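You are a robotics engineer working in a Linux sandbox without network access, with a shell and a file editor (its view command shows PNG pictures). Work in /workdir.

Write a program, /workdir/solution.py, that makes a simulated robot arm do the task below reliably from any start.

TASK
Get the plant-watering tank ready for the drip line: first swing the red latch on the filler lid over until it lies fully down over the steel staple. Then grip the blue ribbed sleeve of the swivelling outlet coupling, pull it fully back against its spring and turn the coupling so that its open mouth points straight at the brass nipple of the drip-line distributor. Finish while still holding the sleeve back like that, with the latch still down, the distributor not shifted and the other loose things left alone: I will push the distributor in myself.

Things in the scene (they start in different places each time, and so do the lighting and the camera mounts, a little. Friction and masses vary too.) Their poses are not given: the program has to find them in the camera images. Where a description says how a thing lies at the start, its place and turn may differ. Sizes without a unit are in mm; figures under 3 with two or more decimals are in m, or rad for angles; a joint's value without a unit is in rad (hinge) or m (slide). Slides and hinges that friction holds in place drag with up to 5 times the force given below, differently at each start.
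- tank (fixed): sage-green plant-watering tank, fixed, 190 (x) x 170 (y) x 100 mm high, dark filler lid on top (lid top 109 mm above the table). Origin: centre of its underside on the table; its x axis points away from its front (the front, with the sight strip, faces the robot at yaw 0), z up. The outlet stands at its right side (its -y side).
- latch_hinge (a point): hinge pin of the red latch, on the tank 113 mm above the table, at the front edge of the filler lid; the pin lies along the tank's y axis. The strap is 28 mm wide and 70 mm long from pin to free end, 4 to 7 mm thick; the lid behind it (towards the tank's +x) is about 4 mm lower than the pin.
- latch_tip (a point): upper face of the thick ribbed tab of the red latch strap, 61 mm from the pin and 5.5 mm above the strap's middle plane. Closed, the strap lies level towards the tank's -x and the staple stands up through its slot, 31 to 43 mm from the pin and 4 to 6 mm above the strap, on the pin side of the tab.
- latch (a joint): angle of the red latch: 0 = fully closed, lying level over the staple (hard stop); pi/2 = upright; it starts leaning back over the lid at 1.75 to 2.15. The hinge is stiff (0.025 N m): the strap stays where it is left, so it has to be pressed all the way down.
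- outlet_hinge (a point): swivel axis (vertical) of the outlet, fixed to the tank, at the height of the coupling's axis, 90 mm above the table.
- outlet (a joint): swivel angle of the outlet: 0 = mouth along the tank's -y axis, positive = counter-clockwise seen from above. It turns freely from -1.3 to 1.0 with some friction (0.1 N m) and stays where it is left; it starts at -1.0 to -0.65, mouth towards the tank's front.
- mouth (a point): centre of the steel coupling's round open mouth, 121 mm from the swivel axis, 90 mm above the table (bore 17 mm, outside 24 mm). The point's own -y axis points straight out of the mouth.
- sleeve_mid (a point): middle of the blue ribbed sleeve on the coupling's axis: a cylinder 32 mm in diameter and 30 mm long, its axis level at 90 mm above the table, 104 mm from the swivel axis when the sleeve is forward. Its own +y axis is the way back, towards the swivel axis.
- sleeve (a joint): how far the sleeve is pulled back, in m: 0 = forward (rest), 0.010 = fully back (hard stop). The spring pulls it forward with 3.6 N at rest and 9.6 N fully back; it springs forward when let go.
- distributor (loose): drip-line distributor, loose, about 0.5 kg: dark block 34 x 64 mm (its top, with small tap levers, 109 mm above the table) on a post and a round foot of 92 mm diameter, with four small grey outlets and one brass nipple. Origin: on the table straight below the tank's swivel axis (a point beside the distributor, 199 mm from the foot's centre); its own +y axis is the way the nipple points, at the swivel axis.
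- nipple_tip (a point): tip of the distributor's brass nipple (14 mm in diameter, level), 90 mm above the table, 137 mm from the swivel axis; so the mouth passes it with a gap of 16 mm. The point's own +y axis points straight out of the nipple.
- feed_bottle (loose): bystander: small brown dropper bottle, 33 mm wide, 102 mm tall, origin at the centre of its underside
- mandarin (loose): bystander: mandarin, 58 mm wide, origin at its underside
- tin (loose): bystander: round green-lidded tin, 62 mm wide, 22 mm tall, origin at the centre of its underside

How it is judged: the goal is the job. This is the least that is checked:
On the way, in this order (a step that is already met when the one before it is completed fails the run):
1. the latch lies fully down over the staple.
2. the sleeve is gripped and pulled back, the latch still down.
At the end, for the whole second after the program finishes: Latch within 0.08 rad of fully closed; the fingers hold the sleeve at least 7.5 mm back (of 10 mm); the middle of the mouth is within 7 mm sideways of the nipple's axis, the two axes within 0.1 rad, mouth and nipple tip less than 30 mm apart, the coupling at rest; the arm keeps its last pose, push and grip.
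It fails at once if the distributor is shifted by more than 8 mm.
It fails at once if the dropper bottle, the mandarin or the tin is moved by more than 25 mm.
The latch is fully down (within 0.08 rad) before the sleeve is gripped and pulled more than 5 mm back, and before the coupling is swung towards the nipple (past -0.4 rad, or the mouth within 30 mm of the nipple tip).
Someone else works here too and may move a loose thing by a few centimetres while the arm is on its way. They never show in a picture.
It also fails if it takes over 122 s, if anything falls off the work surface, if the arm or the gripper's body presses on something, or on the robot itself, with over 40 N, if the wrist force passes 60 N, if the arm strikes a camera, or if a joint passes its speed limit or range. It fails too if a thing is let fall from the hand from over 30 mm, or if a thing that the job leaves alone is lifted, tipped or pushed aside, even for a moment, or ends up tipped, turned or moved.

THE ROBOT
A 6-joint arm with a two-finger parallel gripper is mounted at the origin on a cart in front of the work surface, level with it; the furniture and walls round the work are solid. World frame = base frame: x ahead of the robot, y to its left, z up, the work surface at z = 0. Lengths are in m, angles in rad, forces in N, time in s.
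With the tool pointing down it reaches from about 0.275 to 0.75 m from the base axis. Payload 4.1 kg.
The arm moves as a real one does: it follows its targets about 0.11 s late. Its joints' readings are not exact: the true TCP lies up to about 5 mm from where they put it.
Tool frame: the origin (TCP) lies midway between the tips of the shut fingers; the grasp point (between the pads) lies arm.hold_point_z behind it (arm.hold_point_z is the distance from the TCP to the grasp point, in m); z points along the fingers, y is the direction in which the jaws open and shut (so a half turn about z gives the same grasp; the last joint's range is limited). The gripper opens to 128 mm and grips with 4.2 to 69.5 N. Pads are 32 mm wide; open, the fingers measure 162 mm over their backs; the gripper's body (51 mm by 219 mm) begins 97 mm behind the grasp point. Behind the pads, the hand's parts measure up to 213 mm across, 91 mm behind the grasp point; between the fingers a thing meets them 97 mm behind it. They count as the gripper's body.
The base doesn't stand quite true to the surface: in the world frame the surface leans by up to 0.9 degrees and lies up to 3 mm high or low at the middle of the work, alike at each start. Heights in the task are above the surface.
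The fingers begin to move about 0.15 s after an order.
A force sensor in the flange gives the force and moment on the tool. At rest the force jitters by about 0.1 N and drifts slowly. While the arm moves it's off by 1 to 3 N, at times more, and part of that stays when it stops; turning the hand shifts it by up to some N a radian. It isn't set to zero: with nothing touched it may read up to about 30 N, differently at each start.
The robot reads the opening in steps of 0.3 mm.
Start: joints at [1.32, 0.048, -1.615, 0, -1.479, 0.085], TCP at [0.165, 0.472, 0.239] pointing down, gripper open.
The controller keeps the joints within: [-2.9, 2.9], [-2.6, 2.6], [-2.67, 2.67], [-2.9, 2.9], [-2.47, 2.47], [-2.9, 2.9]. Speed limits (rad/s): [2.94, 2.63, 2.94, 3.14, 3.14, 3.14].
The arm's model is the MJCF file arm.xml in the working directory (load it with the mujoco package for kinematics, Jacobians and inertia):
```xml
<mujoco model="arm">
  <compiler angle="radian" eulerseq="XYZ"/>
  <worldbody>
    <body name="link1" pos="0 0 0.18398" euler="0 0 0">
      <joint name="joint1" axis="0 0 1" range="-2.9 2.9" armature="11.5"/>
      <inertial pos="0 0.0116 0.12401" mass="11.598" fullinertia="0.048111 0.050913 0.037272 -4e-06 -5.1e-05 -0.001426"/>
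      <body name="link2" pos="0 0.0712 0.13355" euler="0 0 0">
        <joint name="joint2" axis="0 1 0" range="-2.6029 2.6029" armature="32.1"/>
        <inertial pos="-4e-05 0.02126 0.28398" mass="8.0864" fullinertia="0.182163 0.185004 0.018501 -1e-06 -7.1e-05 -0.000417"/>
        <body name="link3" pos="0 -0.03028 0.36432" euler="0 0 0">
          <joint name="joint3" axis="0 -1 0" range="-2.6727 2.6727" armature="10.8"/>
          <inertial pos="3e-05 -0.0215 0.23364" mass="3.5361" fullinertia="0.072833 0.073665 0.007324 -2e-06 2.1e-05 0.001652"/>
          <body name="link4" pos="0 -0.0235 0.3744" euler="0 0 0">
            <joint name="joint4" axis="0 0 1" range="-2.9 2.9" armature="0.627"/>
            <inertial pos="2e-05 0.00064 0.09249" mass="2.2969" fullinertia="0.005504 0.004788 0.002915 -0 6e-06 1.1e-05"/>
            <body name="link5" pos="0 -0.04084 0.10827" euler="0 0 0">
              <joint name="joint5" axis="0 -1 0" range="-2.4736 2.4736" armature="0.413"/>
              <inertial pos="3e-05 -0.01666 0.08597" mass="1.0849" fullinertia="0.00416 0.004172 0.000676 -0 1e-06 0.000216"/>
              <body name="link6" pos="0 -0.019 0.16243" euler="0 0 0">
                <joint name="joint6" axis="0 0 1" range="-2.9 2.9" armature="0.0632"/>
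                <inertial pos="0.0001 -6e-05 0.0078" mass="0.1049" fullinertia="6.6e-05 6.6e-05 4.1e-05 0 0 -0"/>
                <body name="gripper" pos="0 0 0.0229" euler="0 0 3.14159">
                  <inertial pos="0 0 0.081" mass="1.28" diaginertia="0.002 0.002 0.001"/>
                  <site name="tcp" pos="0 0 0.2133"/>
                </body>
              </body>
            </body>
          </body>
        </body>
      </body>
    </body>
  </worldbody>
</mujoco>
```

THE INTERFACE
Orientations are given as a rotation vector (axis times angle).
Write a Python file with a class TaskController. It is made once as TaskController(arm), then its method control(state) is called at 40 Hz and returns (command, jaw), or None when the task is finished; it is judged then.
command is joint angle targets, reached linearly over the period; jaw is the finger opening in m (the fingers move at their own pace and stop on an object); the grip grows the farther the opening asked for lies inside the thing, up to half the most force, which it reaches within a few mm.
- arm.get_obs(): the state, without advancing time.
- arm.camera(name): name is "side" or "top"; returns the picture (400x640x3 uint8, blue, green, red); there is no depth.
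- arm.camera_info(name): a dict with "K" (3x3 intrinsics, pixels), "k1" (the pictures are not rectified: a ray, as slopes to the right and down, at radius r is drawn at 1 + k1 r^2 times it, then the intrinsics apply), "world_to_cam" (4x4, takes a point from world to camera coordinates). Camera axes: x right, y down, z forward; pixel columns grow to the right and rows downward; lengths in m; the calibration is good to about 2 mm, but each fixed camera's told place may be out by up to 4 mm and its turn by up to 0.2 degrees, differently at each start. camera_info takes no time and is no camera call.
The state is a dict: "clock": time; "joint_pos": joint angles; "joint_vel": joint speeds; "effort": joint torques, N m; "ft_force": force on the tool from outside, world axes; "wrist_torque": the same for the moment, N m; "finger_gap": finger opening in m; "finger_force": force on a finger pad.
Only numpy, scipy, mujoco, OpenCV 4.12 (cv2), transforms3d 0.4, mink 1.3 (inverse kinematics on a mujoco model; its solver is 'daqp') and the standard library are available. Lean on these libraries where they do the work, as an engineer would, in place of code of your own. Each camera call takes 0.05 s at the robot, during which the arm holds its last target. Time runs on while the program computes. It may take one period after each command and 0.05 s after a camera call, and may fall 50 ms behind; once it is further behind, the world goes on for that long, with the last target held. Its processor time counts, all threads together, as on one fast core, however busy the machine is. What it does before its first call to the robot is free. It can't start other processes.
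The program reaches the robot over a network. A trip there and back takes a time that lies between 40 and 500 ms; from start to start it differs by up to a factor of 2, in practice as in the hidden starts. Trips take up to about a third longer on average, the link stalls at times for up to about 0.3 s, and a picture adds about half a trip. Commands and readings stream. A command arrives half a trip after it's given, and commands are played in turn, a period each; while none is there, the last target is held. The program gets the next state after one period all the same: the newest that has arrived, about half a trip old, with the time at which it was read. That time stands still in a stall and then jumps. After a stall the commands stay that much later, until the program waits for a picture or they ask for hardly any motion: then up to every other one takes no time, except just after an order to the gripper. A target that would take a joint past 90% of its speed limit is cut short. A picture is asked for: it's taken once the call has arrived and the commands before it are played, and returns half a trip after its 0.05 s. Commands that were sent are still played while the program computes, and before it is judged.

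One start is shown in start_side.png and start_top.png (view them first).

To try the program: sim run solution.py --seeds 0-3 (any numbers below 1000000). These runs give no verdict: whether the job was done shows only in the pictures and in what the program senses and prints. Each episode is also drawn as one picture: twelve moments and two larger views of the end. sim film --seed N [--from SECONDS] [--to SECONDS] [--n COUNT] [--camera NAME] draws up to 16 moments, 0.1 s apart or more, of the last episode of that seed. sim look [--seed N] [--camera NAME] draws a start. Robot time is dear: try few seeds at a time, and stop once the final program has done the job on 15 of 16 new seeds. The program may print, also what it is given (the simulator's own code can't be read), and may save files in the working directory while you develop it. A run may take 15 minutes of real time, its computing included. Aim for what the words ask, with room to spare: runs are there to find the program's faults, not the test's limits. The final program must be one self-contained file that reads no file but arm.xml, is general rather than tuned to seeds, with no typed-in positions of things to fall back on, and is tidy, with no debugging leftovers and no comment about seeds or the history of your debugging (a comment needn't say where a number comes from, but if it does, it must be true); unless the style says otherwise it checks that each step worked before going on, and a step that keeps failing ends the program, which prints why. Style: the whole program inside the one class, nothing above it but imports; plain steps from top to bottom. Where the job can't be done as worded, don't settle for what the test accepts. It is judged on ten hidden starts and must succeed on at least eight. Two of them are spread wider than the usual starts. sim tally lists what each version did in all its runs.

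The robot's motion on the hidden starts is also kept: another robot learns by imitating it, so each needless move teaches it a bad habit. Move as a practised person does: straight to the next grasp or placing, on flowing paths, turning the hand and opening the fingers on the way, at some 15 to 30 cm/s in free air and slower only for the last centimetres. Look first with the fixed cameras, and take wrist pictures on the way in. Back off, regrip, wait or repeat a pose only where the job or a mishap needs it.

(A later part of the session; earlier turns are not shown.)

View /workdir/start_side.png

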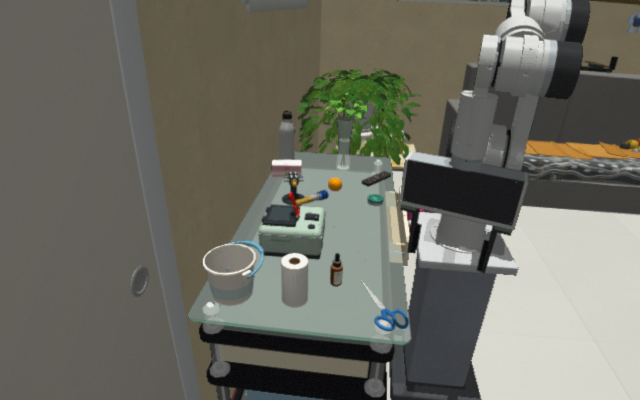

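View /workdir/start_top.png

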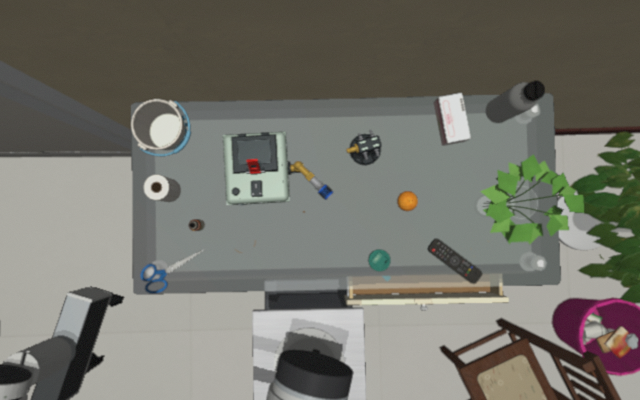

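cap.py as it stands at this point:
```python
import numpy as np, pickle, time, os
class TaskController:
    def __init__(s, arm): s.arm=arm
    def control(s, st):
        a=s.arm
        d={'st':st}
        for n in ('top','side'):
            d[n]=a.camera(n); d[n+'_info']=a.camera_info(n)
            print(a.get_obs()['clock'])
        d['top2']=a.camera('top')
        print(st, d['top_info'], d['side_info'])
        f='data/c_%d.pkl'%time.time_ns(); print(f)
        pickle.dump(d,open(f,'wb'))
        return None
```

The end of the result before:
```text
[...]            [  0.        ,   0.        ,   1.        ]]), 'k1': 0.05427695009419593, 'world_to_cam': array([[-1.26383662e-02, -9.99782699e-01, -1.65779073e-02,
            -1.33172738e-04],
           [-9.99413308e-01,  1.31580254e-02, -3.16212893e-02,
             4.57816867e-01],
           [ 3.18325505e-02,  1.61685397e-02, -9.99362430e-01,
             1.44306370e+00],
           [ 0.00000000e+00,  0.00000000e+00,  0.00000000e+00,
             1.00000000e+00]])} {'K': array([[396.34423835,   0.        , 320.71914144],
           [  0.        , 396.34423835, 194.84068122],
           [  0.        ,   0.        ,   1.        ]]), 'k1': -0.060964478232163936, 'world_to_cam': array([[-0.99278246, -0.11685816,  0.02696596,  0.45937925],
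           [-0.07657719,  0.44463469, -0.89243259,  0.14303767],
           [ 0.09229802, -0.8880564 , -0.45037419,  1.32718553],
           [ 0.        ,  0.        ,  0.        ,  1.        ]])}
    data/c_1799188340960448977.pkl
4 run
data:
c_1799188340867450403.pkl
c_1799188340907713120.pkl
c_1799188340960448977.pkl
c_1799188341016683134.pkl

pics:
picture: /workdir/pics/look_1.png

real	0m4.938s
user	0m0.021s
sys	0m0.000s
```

```bash
cd /workdir; cat > cap.py <<'E'
import numpy as np, pickle, time, os
class TaskController:
    def __init__(s, arm): s.arm=arm
    def control(s, st):
        a=s.arm
        d={'st':st}
        for n in ('top','side'):
            d[n]=a.camera(n); d[n+'_info']=a.camera_info(n)
        f='data/c_%d.pkl'%time.time_ns(); print(f)
        pickle.dump(d,open(f,'wb'))
        return None
E
cd data; mv c_1799188340907713120.pkl s0.pkl; mv c_1799188340867450403.pkl s1.pkl; mv c_1799188341016683134.pkl s2.pkl; mv c_1799188340960448977.pkl s3.pkl; cd ..
cat > grab.sh <<'E'
sim run cap.py --seeds $1 | awk '/^seed/{s=$2; sub(":","",s)} /data\/c_/{system("mv " $1 " data/s" s ".pkl")}'
E
bash grab.sh 4-11; ls data
cat > u.py <<'E'
import numpy as np, cv2, pickle
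def load(i): return pickle.load(open(f'data/s{i}.pkl','rb'))
def proj(info,P):
    P=np.atleast_2d(P); T=info['world_to_cam']; c=P@T[:3,:3].T+T[:3,3]; s=c[:,:2]/c[:,2:]
    s=s*(1+info['k1']*(s**2).sum(1,keepdims=True)); K=info['K']
    return s*[K[0,0],K[1,1]]+K[:2,2]
def grid(ims,n):
    ims=list(ims)
    while len(ims)%n: ims.append(ims[0]*0)
    return np.vstack([np.hstack(ims[i:i+n]) for i in range(0,len(ims),n)])
E
python -c "
from u import *
cv2.imwrite('pics/a.png',grid([load(i)['top'][60:330,100:600] for i in range(12)],3))
cv2.imwrite('pics/b.png',grid([cv2.resize(load(i)['top'][110:230,210:410],None,fx=5,fy=5,interpolation=cv2.INTER_CUBIC) for i in range(4)],2))
cv2.imwrite('pics/c.png',grid([cv2.resize(load(i)['side'][150:270,230:370],None,fx=6,fy=6,interpolation=cv2.INTER_CUBIC) for i in range(4)],2))
"
```

View /workdir/pics/a.png

View /workdir/pics/b.png

View /workdir/pics/c.png

```text
s0.pkl
s1.pkl
s10.pkl
s11.pkl
s2.pkl
s3.pkl
s4.pkl
s5.pkl
s6.pkl
s7.pkl
s8.pkl
s9.pkl
```

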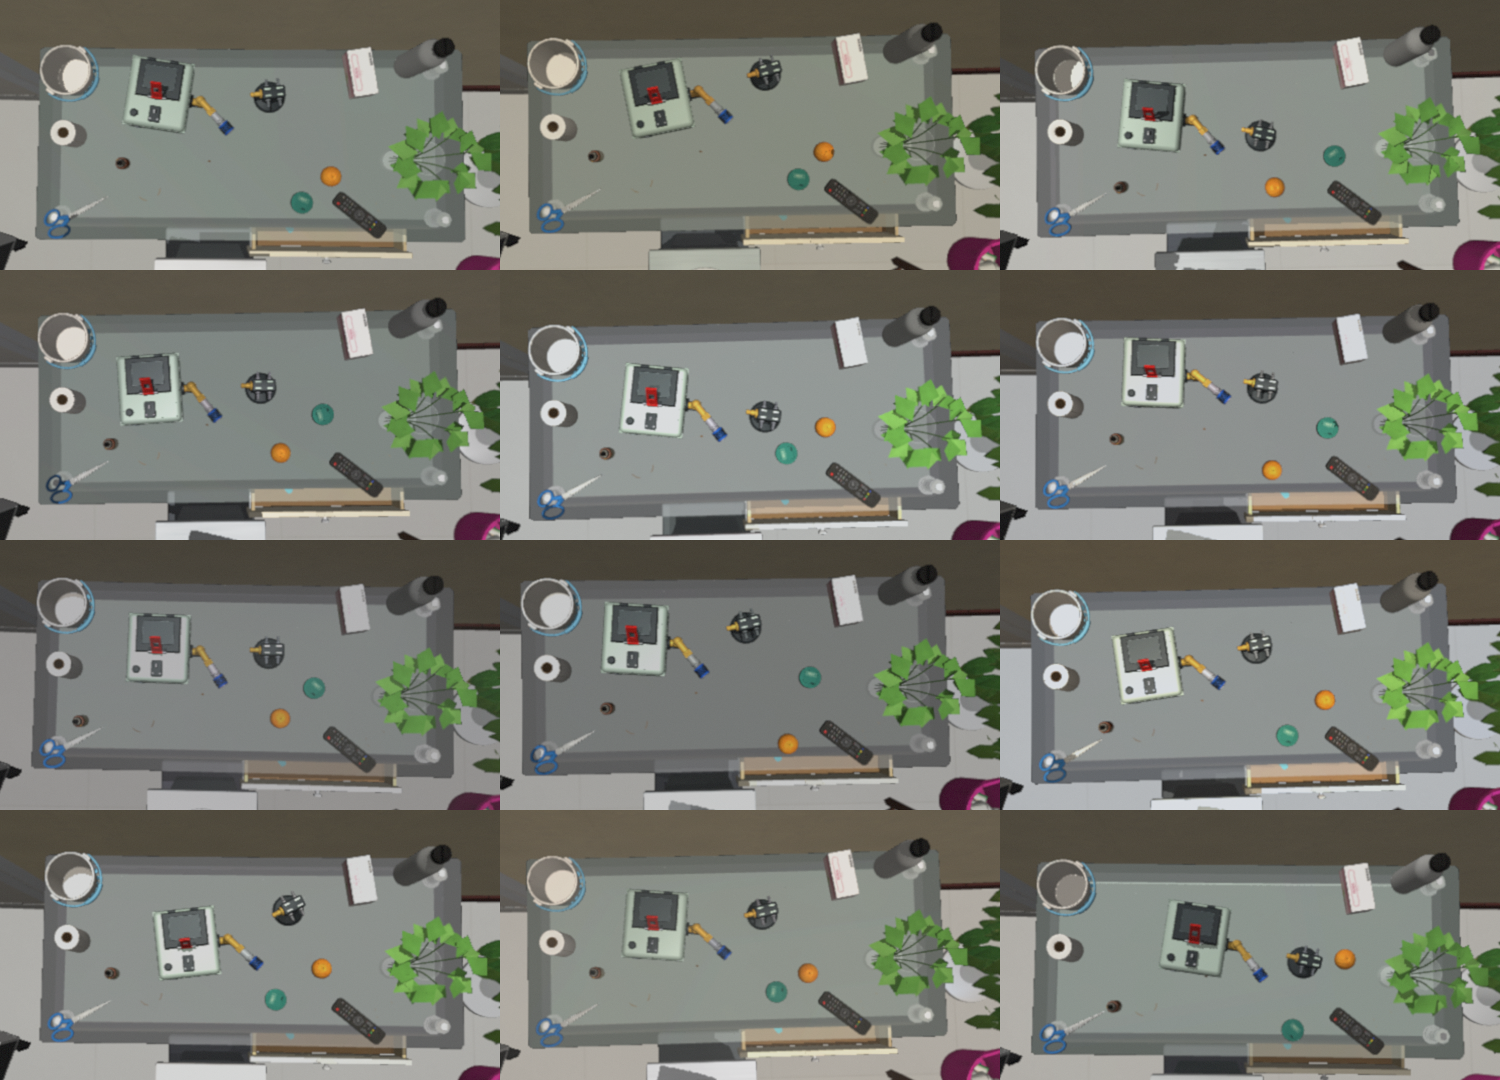

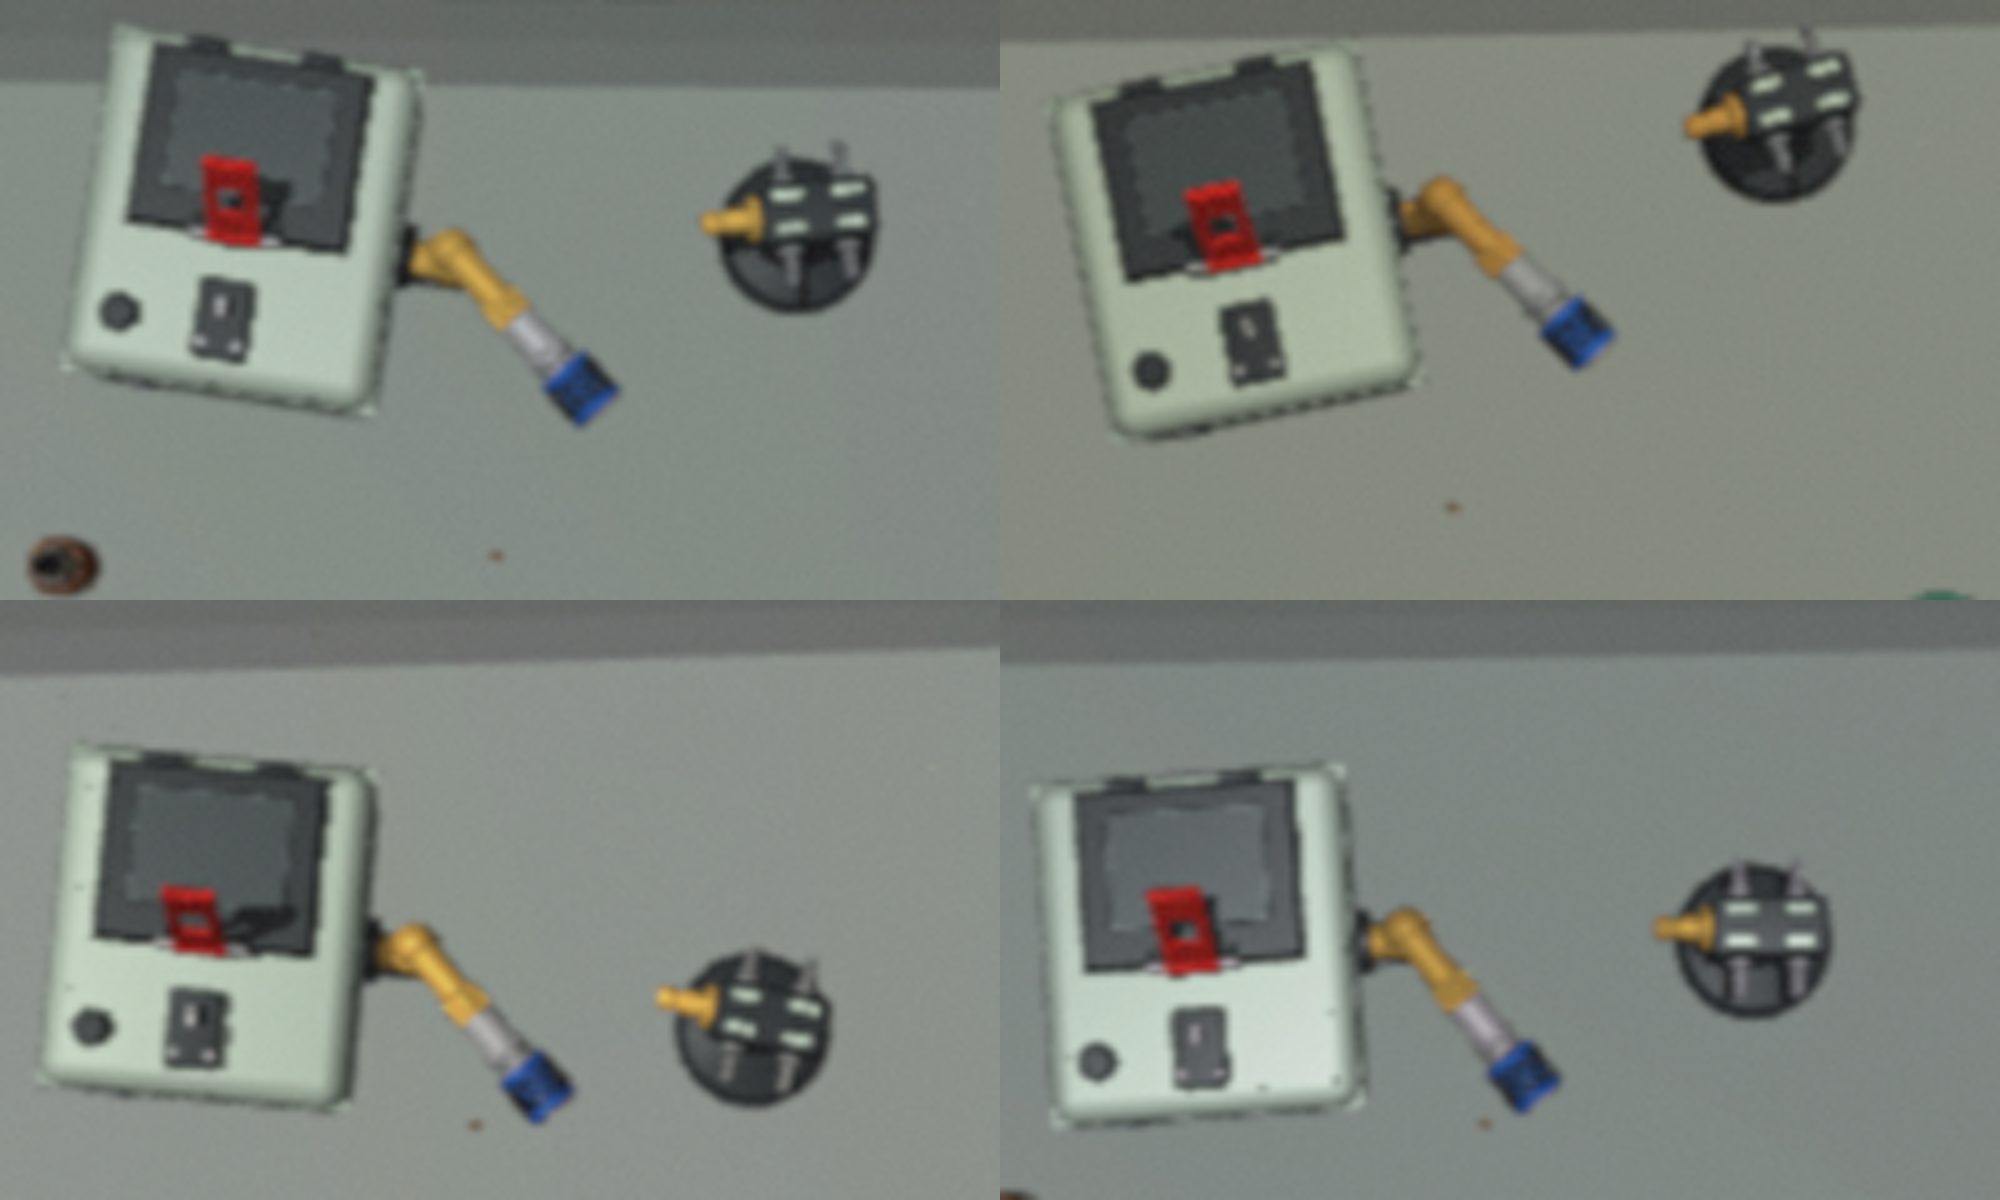

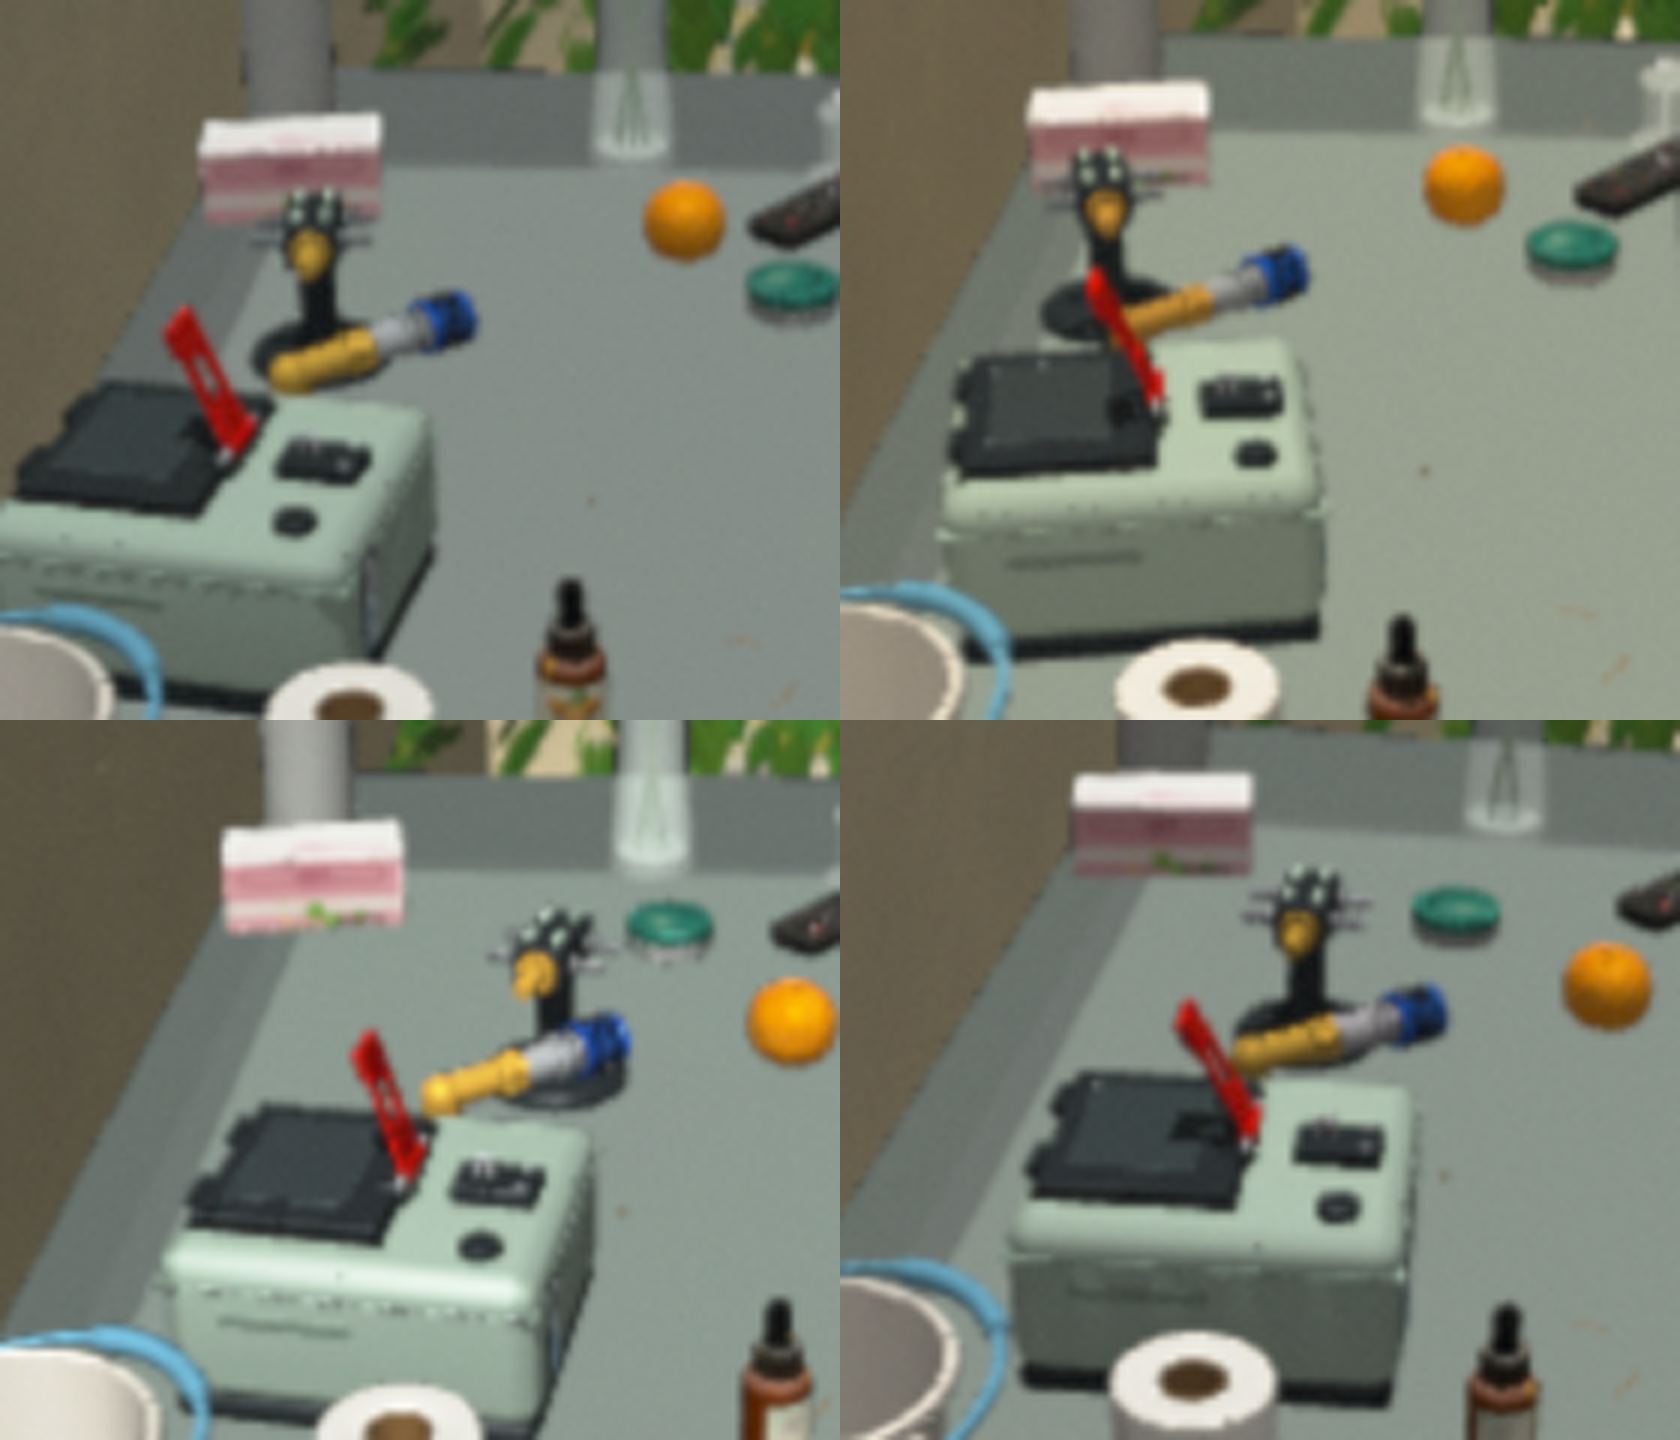

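```bash
cd /workdir; cat >> u.py <<'E'
def back(info,uv,z):
    K=info['K'];T=np.linalg.inv(info['world_to_cam'])
    s=cv2.undistortPoints(np.array(uv,float).reshape(-1,1,2),K,np.array([info['k1'],0,0,0])).reshape(-1,2)
    d=np.c_[s,np.ones(len(s))]@T[:3,:3].T
    return T[:3,3]+d*((z-T[2,3])/d[:,2:])
def rect(img,info,c,yaw,z,half=.12,res=.0005):
    g=np.arange(half,-half,-res); X,Y=np.meshgrid(g,g,indexing='ij')
    co,si=np.cos(yaw),np.sin(yaw)
    P=np.stack([c[0]+co*X-si*Y,c[1]+si*X+co*Y,0*X+z],-1)
    uv=proj(info,P.reshape(-1,3)).reshape(*X.shape,2).astype(np.float32)
    return cv2.remap(img,uv,None,cv2.INTER_CUBIC)
E
cat > m1.py <<'E'
from u import *
from scipy.optimize import minimize
poses=[]
for i in range(12):
    d=load(i); im=d['top'].astype(np.float32); b,g,r=cv2.split(im)
    m=((r>2.2*g)&(r>2.2*b)&(r>70)).astype(np.uint8); m[:,400:]=0
    v,u=np.nonzero(m); P=back(d['top_info'],np.c_[u,v],.113)
    k=P[:,0]<P[:,0].min()+.008
    poses.append(np.r_[P[k].mean(0)[:2],0])
def R(i,p,**k): d=D[i]; return rect(d['top'],d['top_info'],p[:2],p[2],.107,**k).astype(np.float32)
D=[load(i) for i in range(12)]
poses[3][2]=0.03
ref=R(3,poses[3],half=.08,res=.002)[...,1]
for it in range(2):
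  for i in range(12):
    f=lambda x:-np.corrcoef(R(i,poses[i]+x*[.01,.01,.1],half=.08,res=.002)[...,1].ravel(),ref.ravel())[0,1]
    r=minimize(f,np.zeros(3),method='Nelder-Mead',options=dict(initial_simplex=np.vstack([np.zeros(3),np.eye(3)]),xatol=.005))
    poses[i]=poses[i]+r.x*[.01,.01,.1]
    if it: print(i,poses[i].round(4),r.fun)
  ref=np.mean([R(i,poses[i],half=.08,res=.002)[...,1] for i in range(12)],0)
np.save('data/p.npy',poses)
A=np.mean([R(i,poses[i],half=.15,res=.00025) for i in range(12)],0).astype(np.uint8)
for k in range(0,1200,40):
    c=(0,255,255) if k==600 else (255,0,0) if k%200==0 else (120,120,120)
    A[k,::4]=c;A[::4,k]=c
cv2.imwrite('pics/a.png',A)
d=D[0]
for n in('top','side'): print(np.linalg.inv(d[n+'_info']['world_to_cam'])[:3,3])
print(back(d['top_info'],[[320,107],[320,298],[163,192],[168,132]],0))
print(np.std(d['top'].astype(float)-d['top2']))
cv2.imwrite('pics/b.png',np.hstack([cv2.resize(d['side'][130:290,380:540],None,fx=5,fy=5,interpolation=cv2.INTER_CUBIC),cv2.resize(d['top'][240:,:160],None,fx=5,fy=5,interpolation=cv2.INTER_CUBIC)]))
E
python m1.py
```

View /workdir/pics/a.png

View /workdir/pics/b.png

View /workdir/pics/look_1.png

```text
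0 [ 0.6019  0.1467 -0.1704] -0.992971075463481
1 [0.5606 0.1232 0.1577] -0.9942347957476864
2 [ 0.5328  0.1516 -0.1425] -0.9769951155790476
3 [0.5165 0.1575 0.0301] -0.9870006993117573
4 [ 0.5136  0.1337 -0.1509] -0.9930835000194996
5 [ 0.574   0.1439 -0.0795] -0.9905465794969084
6 [ 0.5413  0.1276 -0.0438] -0.9935122373647918
7 [ 0.5662  0.1695 -0.0958] -0.9943410234570009
8 [0.5142 0.1507 0.099 ] -0.9883870529763734
9 [0.4849 0.0702 0.0966] -0.9816005976908518
10 [ 0.5331  0.1213 -0.1233] -0.9877637539593278
11 [ 0.5123  0.0357 -0.1646] -0.9676206624986728
[ 0.40928782 -0.01068697  1.43778388]
[0.34480941 1.17330934 0.69900683]
[[ 0.7641719  -0.02529723  0.        ]
 [ 0.21181054 -0.02697608  0.        ]
 [ 0.51424356  0.42814984  0.        ]
 [ 0.68912434  0.41644078  0.        ]]
1.335069196980789
```

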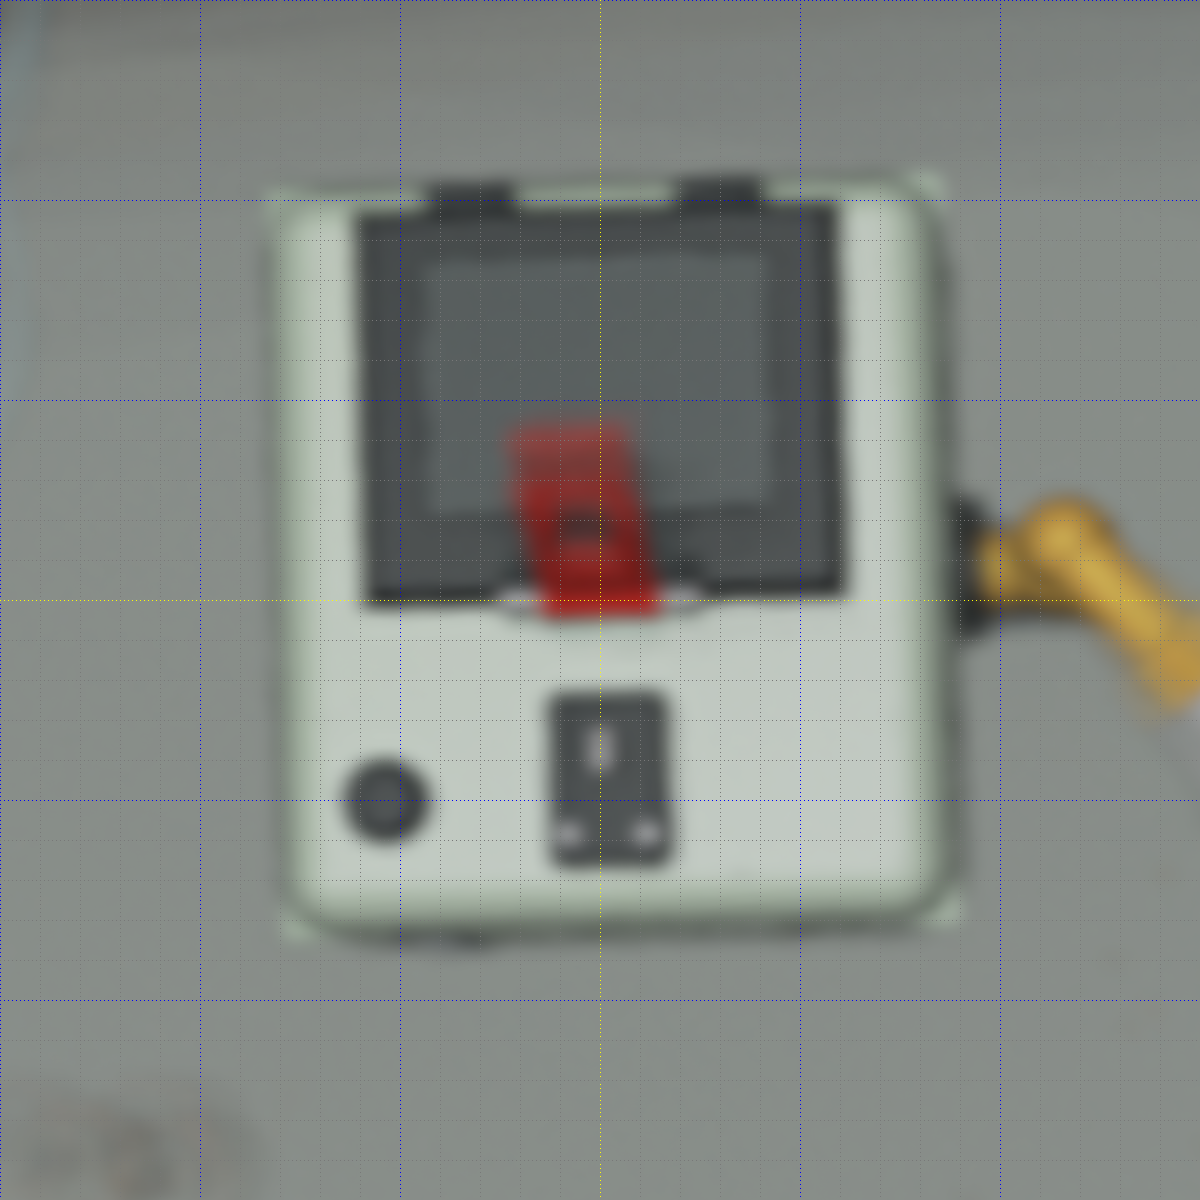

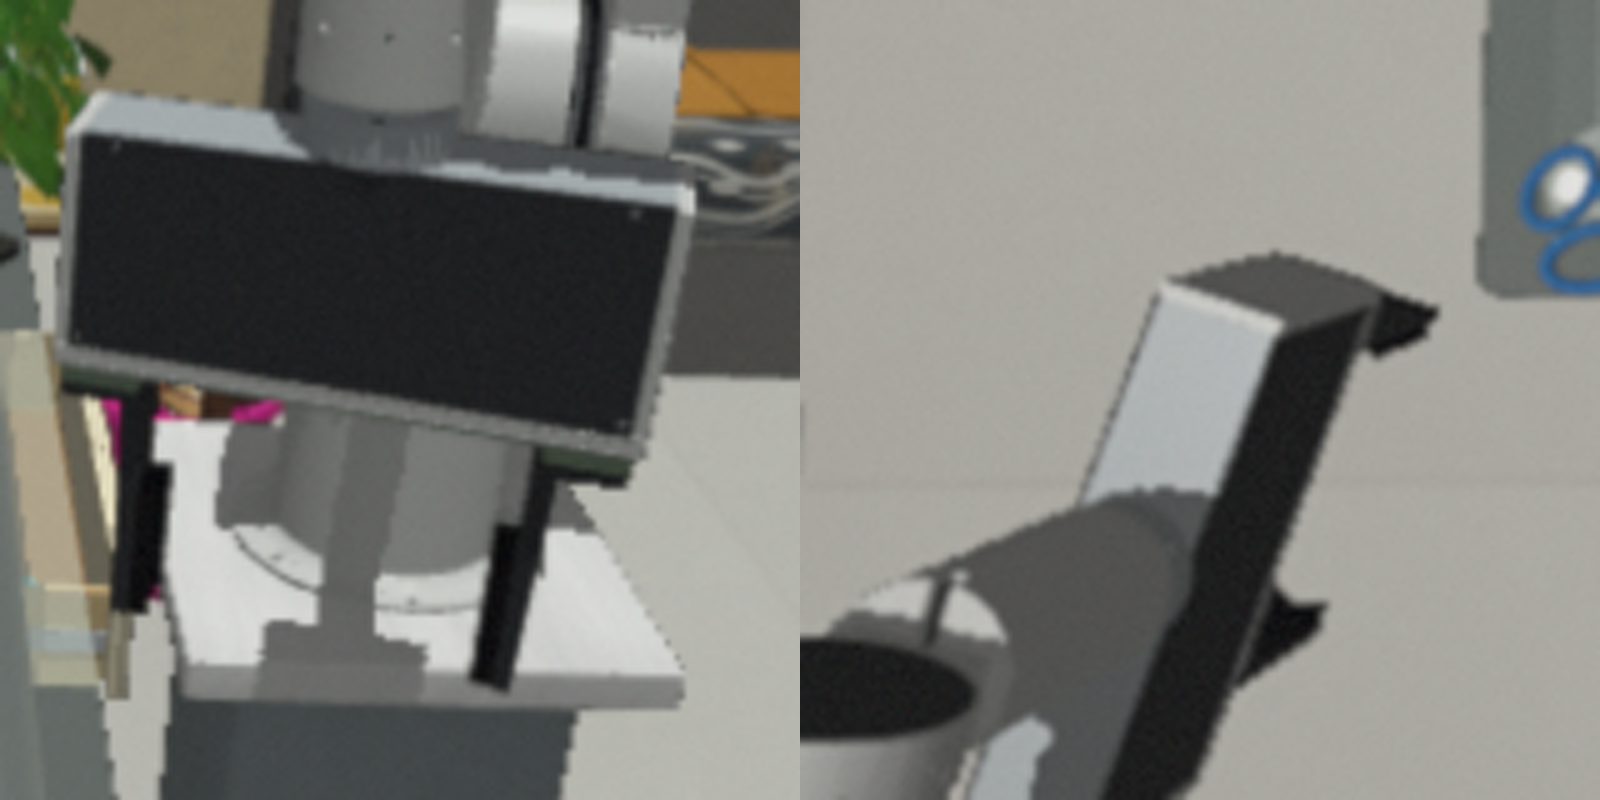

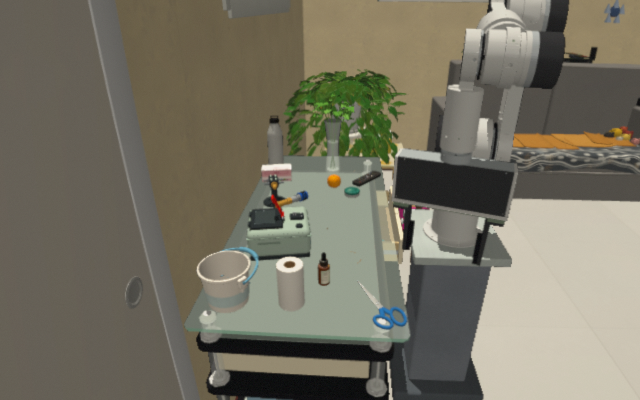

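```bash
cd /workdir; cat > m2.py <<'E'
from u import *
from scipy.optimize import minimize, least_squares
import time
X,Y=np.meshgrid(np.arange(-.073,.09,.002),np.arange(-.073,.074,.002),indexing='ij')
sd=np.minimum.reduce([np.maximum(-X,abs(Y)-.06),np.maximum(abs(X+.045)-.022,abs(Y)-.015),np.hypot(X+.049,Y-.055)-.011])
T=np.clip(sd/.004,-1,1).ravel()
def rot(a): return np.array([[np.cos(a),-np.sin(a)],[np.sin(a),np.cos(a)]])
def blobs(w,info,z):
    n,lab,st,c=cv2.connectedComponentsWithStats((w>0).astype(np.uint8)); out=[]
    for k in range(1,n):
        if st[k,4]>25:
            v,u=np.nonzero(lab==k); out.append((back(info,np.c_[u,v],z)[:,:2],w[v,u]))
    return out
P=np.load('data/p.npy'); rows=[]; ims=[];im2=[]
for i in range(12):
    d=load(i); info=d['top_info']; b,g,r=cv2.split(d['top'].astype(np.float32))
    def f(p):
        W=np.c_[np.c_[X.ravel(),Y.ravel()]@rot(p[2]).T+p[:2],np.full(X.size,.107)]
        s=cv2.remap(g,proj(info,W).reshape(*X.shape,2).astype(np.float32),None,cv2.INTER_LINEAR)
        return -np.corrcoef(s.ravel(),T)[0,1]
    t=time.time();res=minimize(f,P[i],method='Nelder-Mead',options=dict(initial_simplex=P[i]+np.vstack([np.zeros(3),np.diag([.005,.005,.05])]),xatol=2e-4,fatol=1e-4));p=res.x;t=time.time()-t
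    H=p[:2]+rot(p[2])@[.012,-.117]
    loc=lambda q:(q-p[:2])@rot(p[2])
    cen=lambda B:np.average(B[0],0,B[1])
    S=min(map(cen,blobs(np.clip(((b-r)/(b+r+20)-.12)/.2,0,1),info,.09)),key=lambda c:abs(np.linalg.norm(c-H)-.104))
    br=blobs(np.clip(((r-b)/(b+r+20)-.12)/.2,0,1),info,.09)
    N=min(map(cen,br),key=lambda c:abs(np.linalg.norm(c-H)-.155)+(loc(c)[1]>-.15))
    A=min(br,key=lambda c:np.linalg.norm(cen(c)-H)); k=np.linalg.norm(A[0]-H,axis=1)>.028; A=cen((A[0][k],A[1][k]))
    rows.append([loc(S),loc(N),loc(A)])
    print(i,p.round(4),round(res.fun,3),round(t,3))
    ims.append(rect(d['top'],info,N,np.arctan2(*(N-H)[::-1]),.09,half=.1,res=.00025))
    im2.append(rect(d['top'],info,S+(H-S)*.5/1.04,np.arctan2(*(S-H)[::-1]),.09,half=.1,res=.00025))
R=np.array(rows)
def res(x):
    S,N,A=(R-x[:2]).transpose(1,0,2)
    return np.r_[np.linalg.norm(S,axis=1)-.104,np.linalg.norm(N,axis=1)-x[2],(S[:,0]*A[:,1]-S[:,1]*A[:,0])/.104]
o=least_squares(res,[.012,-.117,.155]);print(o.x,(o.fun*1e3).round(1).reshape(3,-1))
out=[]
for I in (ims,im2):
  A=np.mean(I,0).astype(np.uint8)
  for k in range(0,800,40):
    c=(0,255,255) if k==400 else (255,0,0) if k%200==0 else (120,120,120)
    A[k,::4]=c;A[::4,k]=c
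  out.append(A)
cv2.imwrite('pics/a.png',np.hstack(out))
E
python m2.py
```

View /workdir/pics/a.png

```text
0 [ 0.6003  0.1455 -0.1516] -0.96 0.021
1 [0.5595 0.1218 0.1765] -0.967 0.023
2 [ 0.5312  0.15   -0.1238] -0.953 0.02
3 [0.5151 0.1563 0.0482] -0.942 0.023
4 [ 0.512   0.1326 -0.1316] -0.956 0.02
5 [ 0.5724  0.1428 -0.0606] -0.959 0.021
6 [ 0.5398  0.1263 -0.0248] -0.948 0.021
7 [ 0.5645  0.1684 -0.0755] -0.956 0.022
8 [0.513  0.1492 0.1171] -0.947 0.019
9 [0.4835 0.069  0.1131] -0.932 0.024
10 [ 0.5317  0.1203 -0.105 ] -0.968 0.022
11 [ 0.5105  0.0344 -0.1467] -0.952 0.022
[ 0.0158685  -0.11449023  0.15638758] [[-0.   0.2 -0.1  0.2  0.1 -0.8 -0.1  0.2  0.2  0.2  0.4 -0.4]
 [-0.1  0.3 -0.4  0.5 -0.3 -0.3 -0.1  0.2  0.4  0.6 -0.3 -0.5]
 [-0.3  0.1 -0.5  0.  -0.2  0.1 -0.   0.   0.4  0.5  0.1 -0.2]]
```

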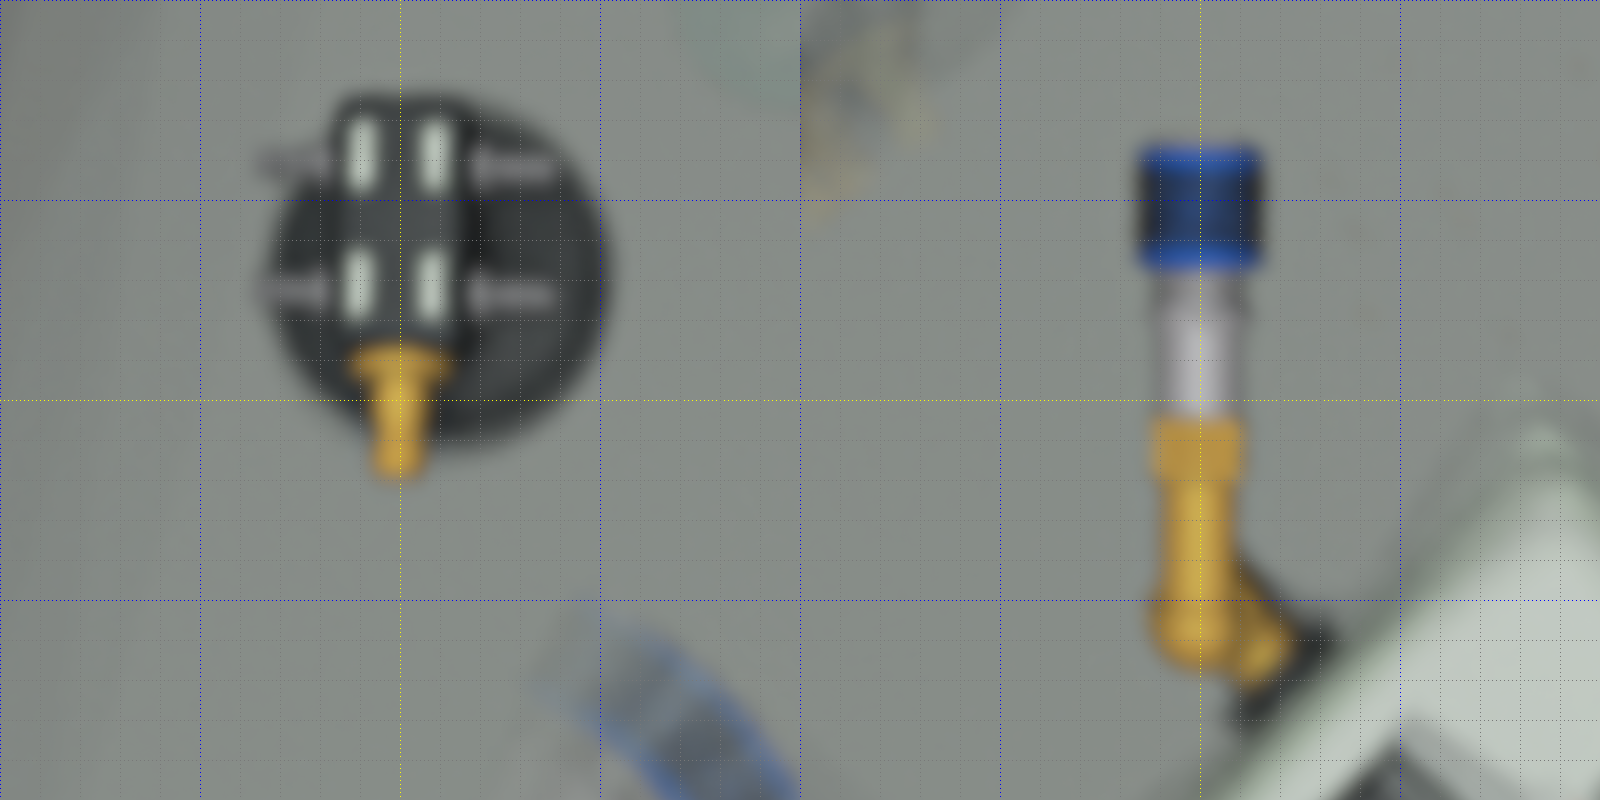

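```bash
cd /workdir; cat > proto.py <<'E'
import cv2, mink, mujoco, pickle, time
import numpy as np
from scipy.interpolate import CubicSpline
from scipy.ndimage import gaussian_filter1d
from scipy.optimize import minimize
from scipy.spatial.transform import Rotation

class TaskController:
    DT=.025
    def __init__(self, arm):
        self.arm=arm
        model=mujoco.MjModel.from_xml_path('arm.xml')
        self.ik=mink.Configuration(model); self.fk=mink.Configuration(model)
        self.task=mink.FrameTask('tcp','site',1.,1.)
        self.steps=self.job(); self.log=[]; self.pics=[]; self.tag=''; self.x={}
    def control(self,state):
        self.state=state
        c=next(self.steps,None)
        if c is None:
            f='data/c_%d.pkl'%time.time_ns(); print(f)
            pickle.dump(dict(log=self.log,pics=self.pics,x=self.x),open(f,'wb'))
        else: self.log.append((self.tag,state,self.pose.copy(),self.where()))
        return c
    @staticmethod
    def rz(a): return Rotation.from_euler('z',a).as_matrix()
    def look(self,n):
        v=(self.arm.camera(n).astype(np.float32),self.arm.camera_info(n)); self.pics.append((self.tag,n,v[0].astype(np.uint8),v[1])); return v
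    @staticmethod
    def project(info,P):
        T=info['world_to_cam']; c=P@T[:3,:3].T+T[:3,3]; s=c[...,:2]/c[...,2:]
        s=s*(1+info['k1']*(s**2).sum(-1,keepdims=True)); K=info['K']
        return (s@K[:2,:2].T+K[:2,2]).astype(np.float32)
    @staticmethod
    def back(info,uv,z):
        T=np.linalg.inv(info['world_to_cam'])
        s=cv2.undistortPoints(np.array(uv,float).reshape(-1,1,2),info['K'],np.array([info['k1'],0,0,0])).reshape(-1,2)
        d=np.c_[s,np.ones(len(s))]@T[:3,:3].T
        return T[:3,3]+d*((z-T[2,3])/d[:,2:])
    def blobs(self,w,info,z):
        n,lab,st,c=cv2.connectedComponentsWithStats((w>0).astype(np.uint8)); out=[]
        for k in range(1,n):
            if 25<st[k,4]<600:
                v,u=np.nonzero(lab==k); P=self.back(info,np.c_[u,v],z); out.append((np.average(P,0,w[v,u]),P))
        return out
    def where(self):
        self.fk.update(self.state['joint_pos']); return self.fk.get_transform_frame_to_world('tcp','site').translation()
    def R(self,yaw,tilt):
        return Rotation.from_euler('ZY',[yaw,np.pi+tilt]).as_matrix()
    def send(self,pose):
        self.pose=np.array(pose)
        self.task.set_target(mink.SE3.from_rotation_and_translation(mink.SO3.from_matrix(self.R(*pose[3:5])),self.pose[:3]))
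        for _ in range(3): self.ik.integrate_inplace(mink.solve_ik(self.ik,[self.task],1.,'daqp',1e-6),1.)
        return self.ik.q.copy(), float(pose[5])
    def glide(self,legs,blend=.12):
        P=[self.pose]; t=[0]
        for p,v in legs:
            d=np.array(p)-P[-1]; t.append(t[-1]+max(np.linalg.norm(d[:3])/v,np.abs(d[3:5]).max()/1.2,1e-3)); P.append(np.array(p))
        T=np.arange(-3*blend,t[-1]+3*blend+self.DT,self.DT)
        Q=np.stack([np.interp(T,t,c) for c in np.array(P).T],1)
        for q in gaussian_filter1d(Q,blend/self.DT,axis=0,mode='nearest',truncate=3): yield self.send(q)
    def hold(self,s):
        for _ in range(int(s/self.DT)): yield self.send(self.pose)
    def job(self):
        print('hold',self.arm.hold_point_z)
        self.ik.update(self.state['joint_pos']); T=self.ik.get_transform_frame_to_world('tcp','site'); M=T.rotation().as_matrix()
        self.pose=np.r_[T.translation(),np.arctan2(-M[0,1],M[1,1]),0,.128]; print(self.pose,M.round(3))
        im,info=self.look('top'); b,g,r=cv2.split(im)
        red=max(self.blobs(1.*((r>2.2*g)&(r>2.2*b)&(r>60)),info,.113),key=lambda c:len(c[1])*(abs(c[0][1])<.4))[1]
        X,Y=np.meshgrid(np.arange(-.073,.09,.002),np.arange(-.073,.074,.002),indexing='ij')
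        sd=np.minimum.reduce([np.maximum(-X,abs(Y)-.06),np.maximum(abs(X+.045)-.022,abs(Y)-.015),np.hypot(X+.049,Y-.055)-.011])
        Tm=np.clip(sd/.004,-1,1).ravel(); G=np.stack([X,Y,0*X],-1)
        f=lambda p:-np.corrcoef(cv2.remap(g,self.project(info,G@self.rz(p[2]).T+[p[0],p[1],.107]),None,cv2.INTER_LINEAR).ravel(),Tm)[0,1]
        p=np.r_[red[red[:,0]<red[:,0].min()+.008].mean(0)[:2],0]
        p=minimize(f,p,method='Nelder-Mead',options=dict(initial_simplex=p+np.vstack([np.zeros(3),np.diag([.005,.005,.1])]),xatol=2e-4,fatol=1e-4)).x
        yaw=p[2]; Rt=self.rz(yaw); pin=np.r_[p[:2],.113]+Rt@[.0015,0,0]; H=np.r_[p[:2],.09]+Rt@[.016,-.1145,0]
        S=min(self.blobs(np.clip(((b-r)/(b+r+20)-.12)/.2,0,1),info,.09),key=lambda c:abs(np.linalg.norm(c[0]-H)-.104))[0]
        N=min(self.blobs(np.clip(((r-b)/(b+r+20)-.12)/.2,0,1),info,.09),key=lambda c:abs(np.linalg.norm(c[0]-H)-.156)+(c[0][1]>H[1]))[0]
        a0=np.arctan2(*(S-H)[1::-1]); a1=np.arctan2(*(N-H)[1::-1]); print(p,a0,a1)
        self.x=dict(H=H,S=S,N=N,pin=pin,yaw=yaw)
        sg=np.sign(self.pose[3]); W=.07
        L=lambda x,z: np.r_[pin+Rt@[x-W/2,0,z],yaw+sg*np.pi/2,0,W]
        self.tag='go'
        legs=[(L(.055,.10),.3),(L(.055,.045),.15),(L(.0,.048),.1)]
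        for a,rr in zip([1.2,.9,.6,.3],[.054,.058,.064,.07]): legs.append((L(-rr*np.cos(a),rr*np.sin(a)+.003),.08))
        legs.append((L(-.071,.016),.04))
        yield from self.glide(legs)
        yield from self.hold(.6); self.look('side')
        f0=self.state['ft_force'].copy(); self.tag='press'
        while (self.state['ft_force']-f0)[2]<8 and self.pose[2]>.105:
            q=self.pose.copy(); q[2]=max(q[2]-.003*self.DT,self.where()[2]-.002); yield self.send(q)
        yield from self.hold(.7); print('press',self.where(),self.pose,self.state['ft_force']-f0)
        self.look('side'); self.look('top')
        tilt=.44
        def C(a,r,z,w):
            yw=a if sg<0 else a+np.pi
            return np.r_[H+[r*np.cos(a),r*np.sin(a),z]+self.R(yw,sg*tilt)[:,2]*self.arm.hold_point_z,yw,sg*tilt,w]
        self.tag='go2'
        yield from self.glide([(L(-.071,.05),.15),(C(a0,.104,.07,.064),.25),(C(a0,.104,0,.064),.1)])
        yield from self.hold(.7); f0=self.state['ft_force'].copy()
        self.tag='grip'; self.pose[5]=.02
        yield from self.hold(1.5); self.look('side'); self.look('top')
        self.tag='pull'; r=.104
        u=lambda a:np.array([np.cos(a),np.sin(a),0])
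        while (self.state['ft_force']-f0)@u(a0)<16 and r>.088:
            r-=self.DT*(.005 if r>.096 else .0015); yield self.send(C(a0,r,0,.02))
        yield from self.hold(1)
        self.tag='swing'; z=0
        for s in np.linspace(0,1,320):
            a=a0+(a1-a0)*(3*s*s-2*s**3); F=self.state['ft_force']-f0
            r+=(F@u(a)-16)*self.DT*.00015; z+=F[2]*self.DT*.0001
            yield self.send(C(a,r,z,.02))
        self.tag='end'
        yield from self.hold(3); self.look('side'); self.look('top')
E
cat > run.sh <<'E'
sim run $1 --seeds $2 | awk '{print} /^seed/{s=$2; sub(":","",s)} /data\/c_/{system("mv " $1 " data/r" s ".pkl")}'
E
bash run.sh proto.py 0-1; python -c "import matplotlib; print(matplotlib.__version__)"
```

```text
seed 0: ran (39.06 s, 0.05 s of it while the program computed)
  peaks (forces smoothed over 0.04 s; joint_speed as a share of its limit): {'wrist_N': 22.26, 'joint_speed': 0.23}
  printed:
    hold 0.0115
    [ 0.16473302  0.47201446  0.23830251 -1.90659034  0.          0.128     ] [[ 0.33   0.944 -0.   ]
     [ 0.944 -0.33  -0.   ]
     [-0.    -0.    -1.   ]]
    [ 0.60026436  0.14546834 -0.15211909] -2.403473045307239 -1.4735362711866025
    press [0.49696555 0.16142245 0.12335704] [ 0.49697111  0.16130354  0.12187631 -1.72291541  0.          0.07      ] [-11.66925485   0.73487327  19.13753083]
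    data/c_1799188508286025374.pkl
seed 1: ran (36.33 s)
  peaks (forces smoothed over 0.04 s; joint_speed as a share of its limit): {'wrist_N': 28.38, 'joint_speed': 0.36}
  printed:
    hold 0.0115
    [ 0.16473202  0.47201234  0.23829788 -1.90659708  0.          0.128     ] [[ 0.33   0.944 -0.   ]
     [ 0.944 -0.33  -0.   ]
     [-0.    -0.    -1.   ]]
    [0.5594527  0.12187624 0.1763583 ] -2.3799649267419904 -1.3203205374270195
    press [0.45659844 0.10355327 0.1227061 ] [ 0.45657358  0.10354218  0.12133226 -1.39443803  0.          0.07      ] [-10.13382094  -0.75412959  20.04421263]
    data/c_1799188509637463643.pkl
seed 0 drawn, picture: /workdir/pics/film_14_0.png
seed 1 drawn, picture: /workdir/pics/film_14_1.png
2 run
Traceback (most recent call last):
  File "<string>", line 1, in <module>
    import matplotlib; print(matplotlib.__version__)
    ^^^^^^^^^^^^^^^^^
ModuleNotFoundError: No module named 'matplotlib'
```

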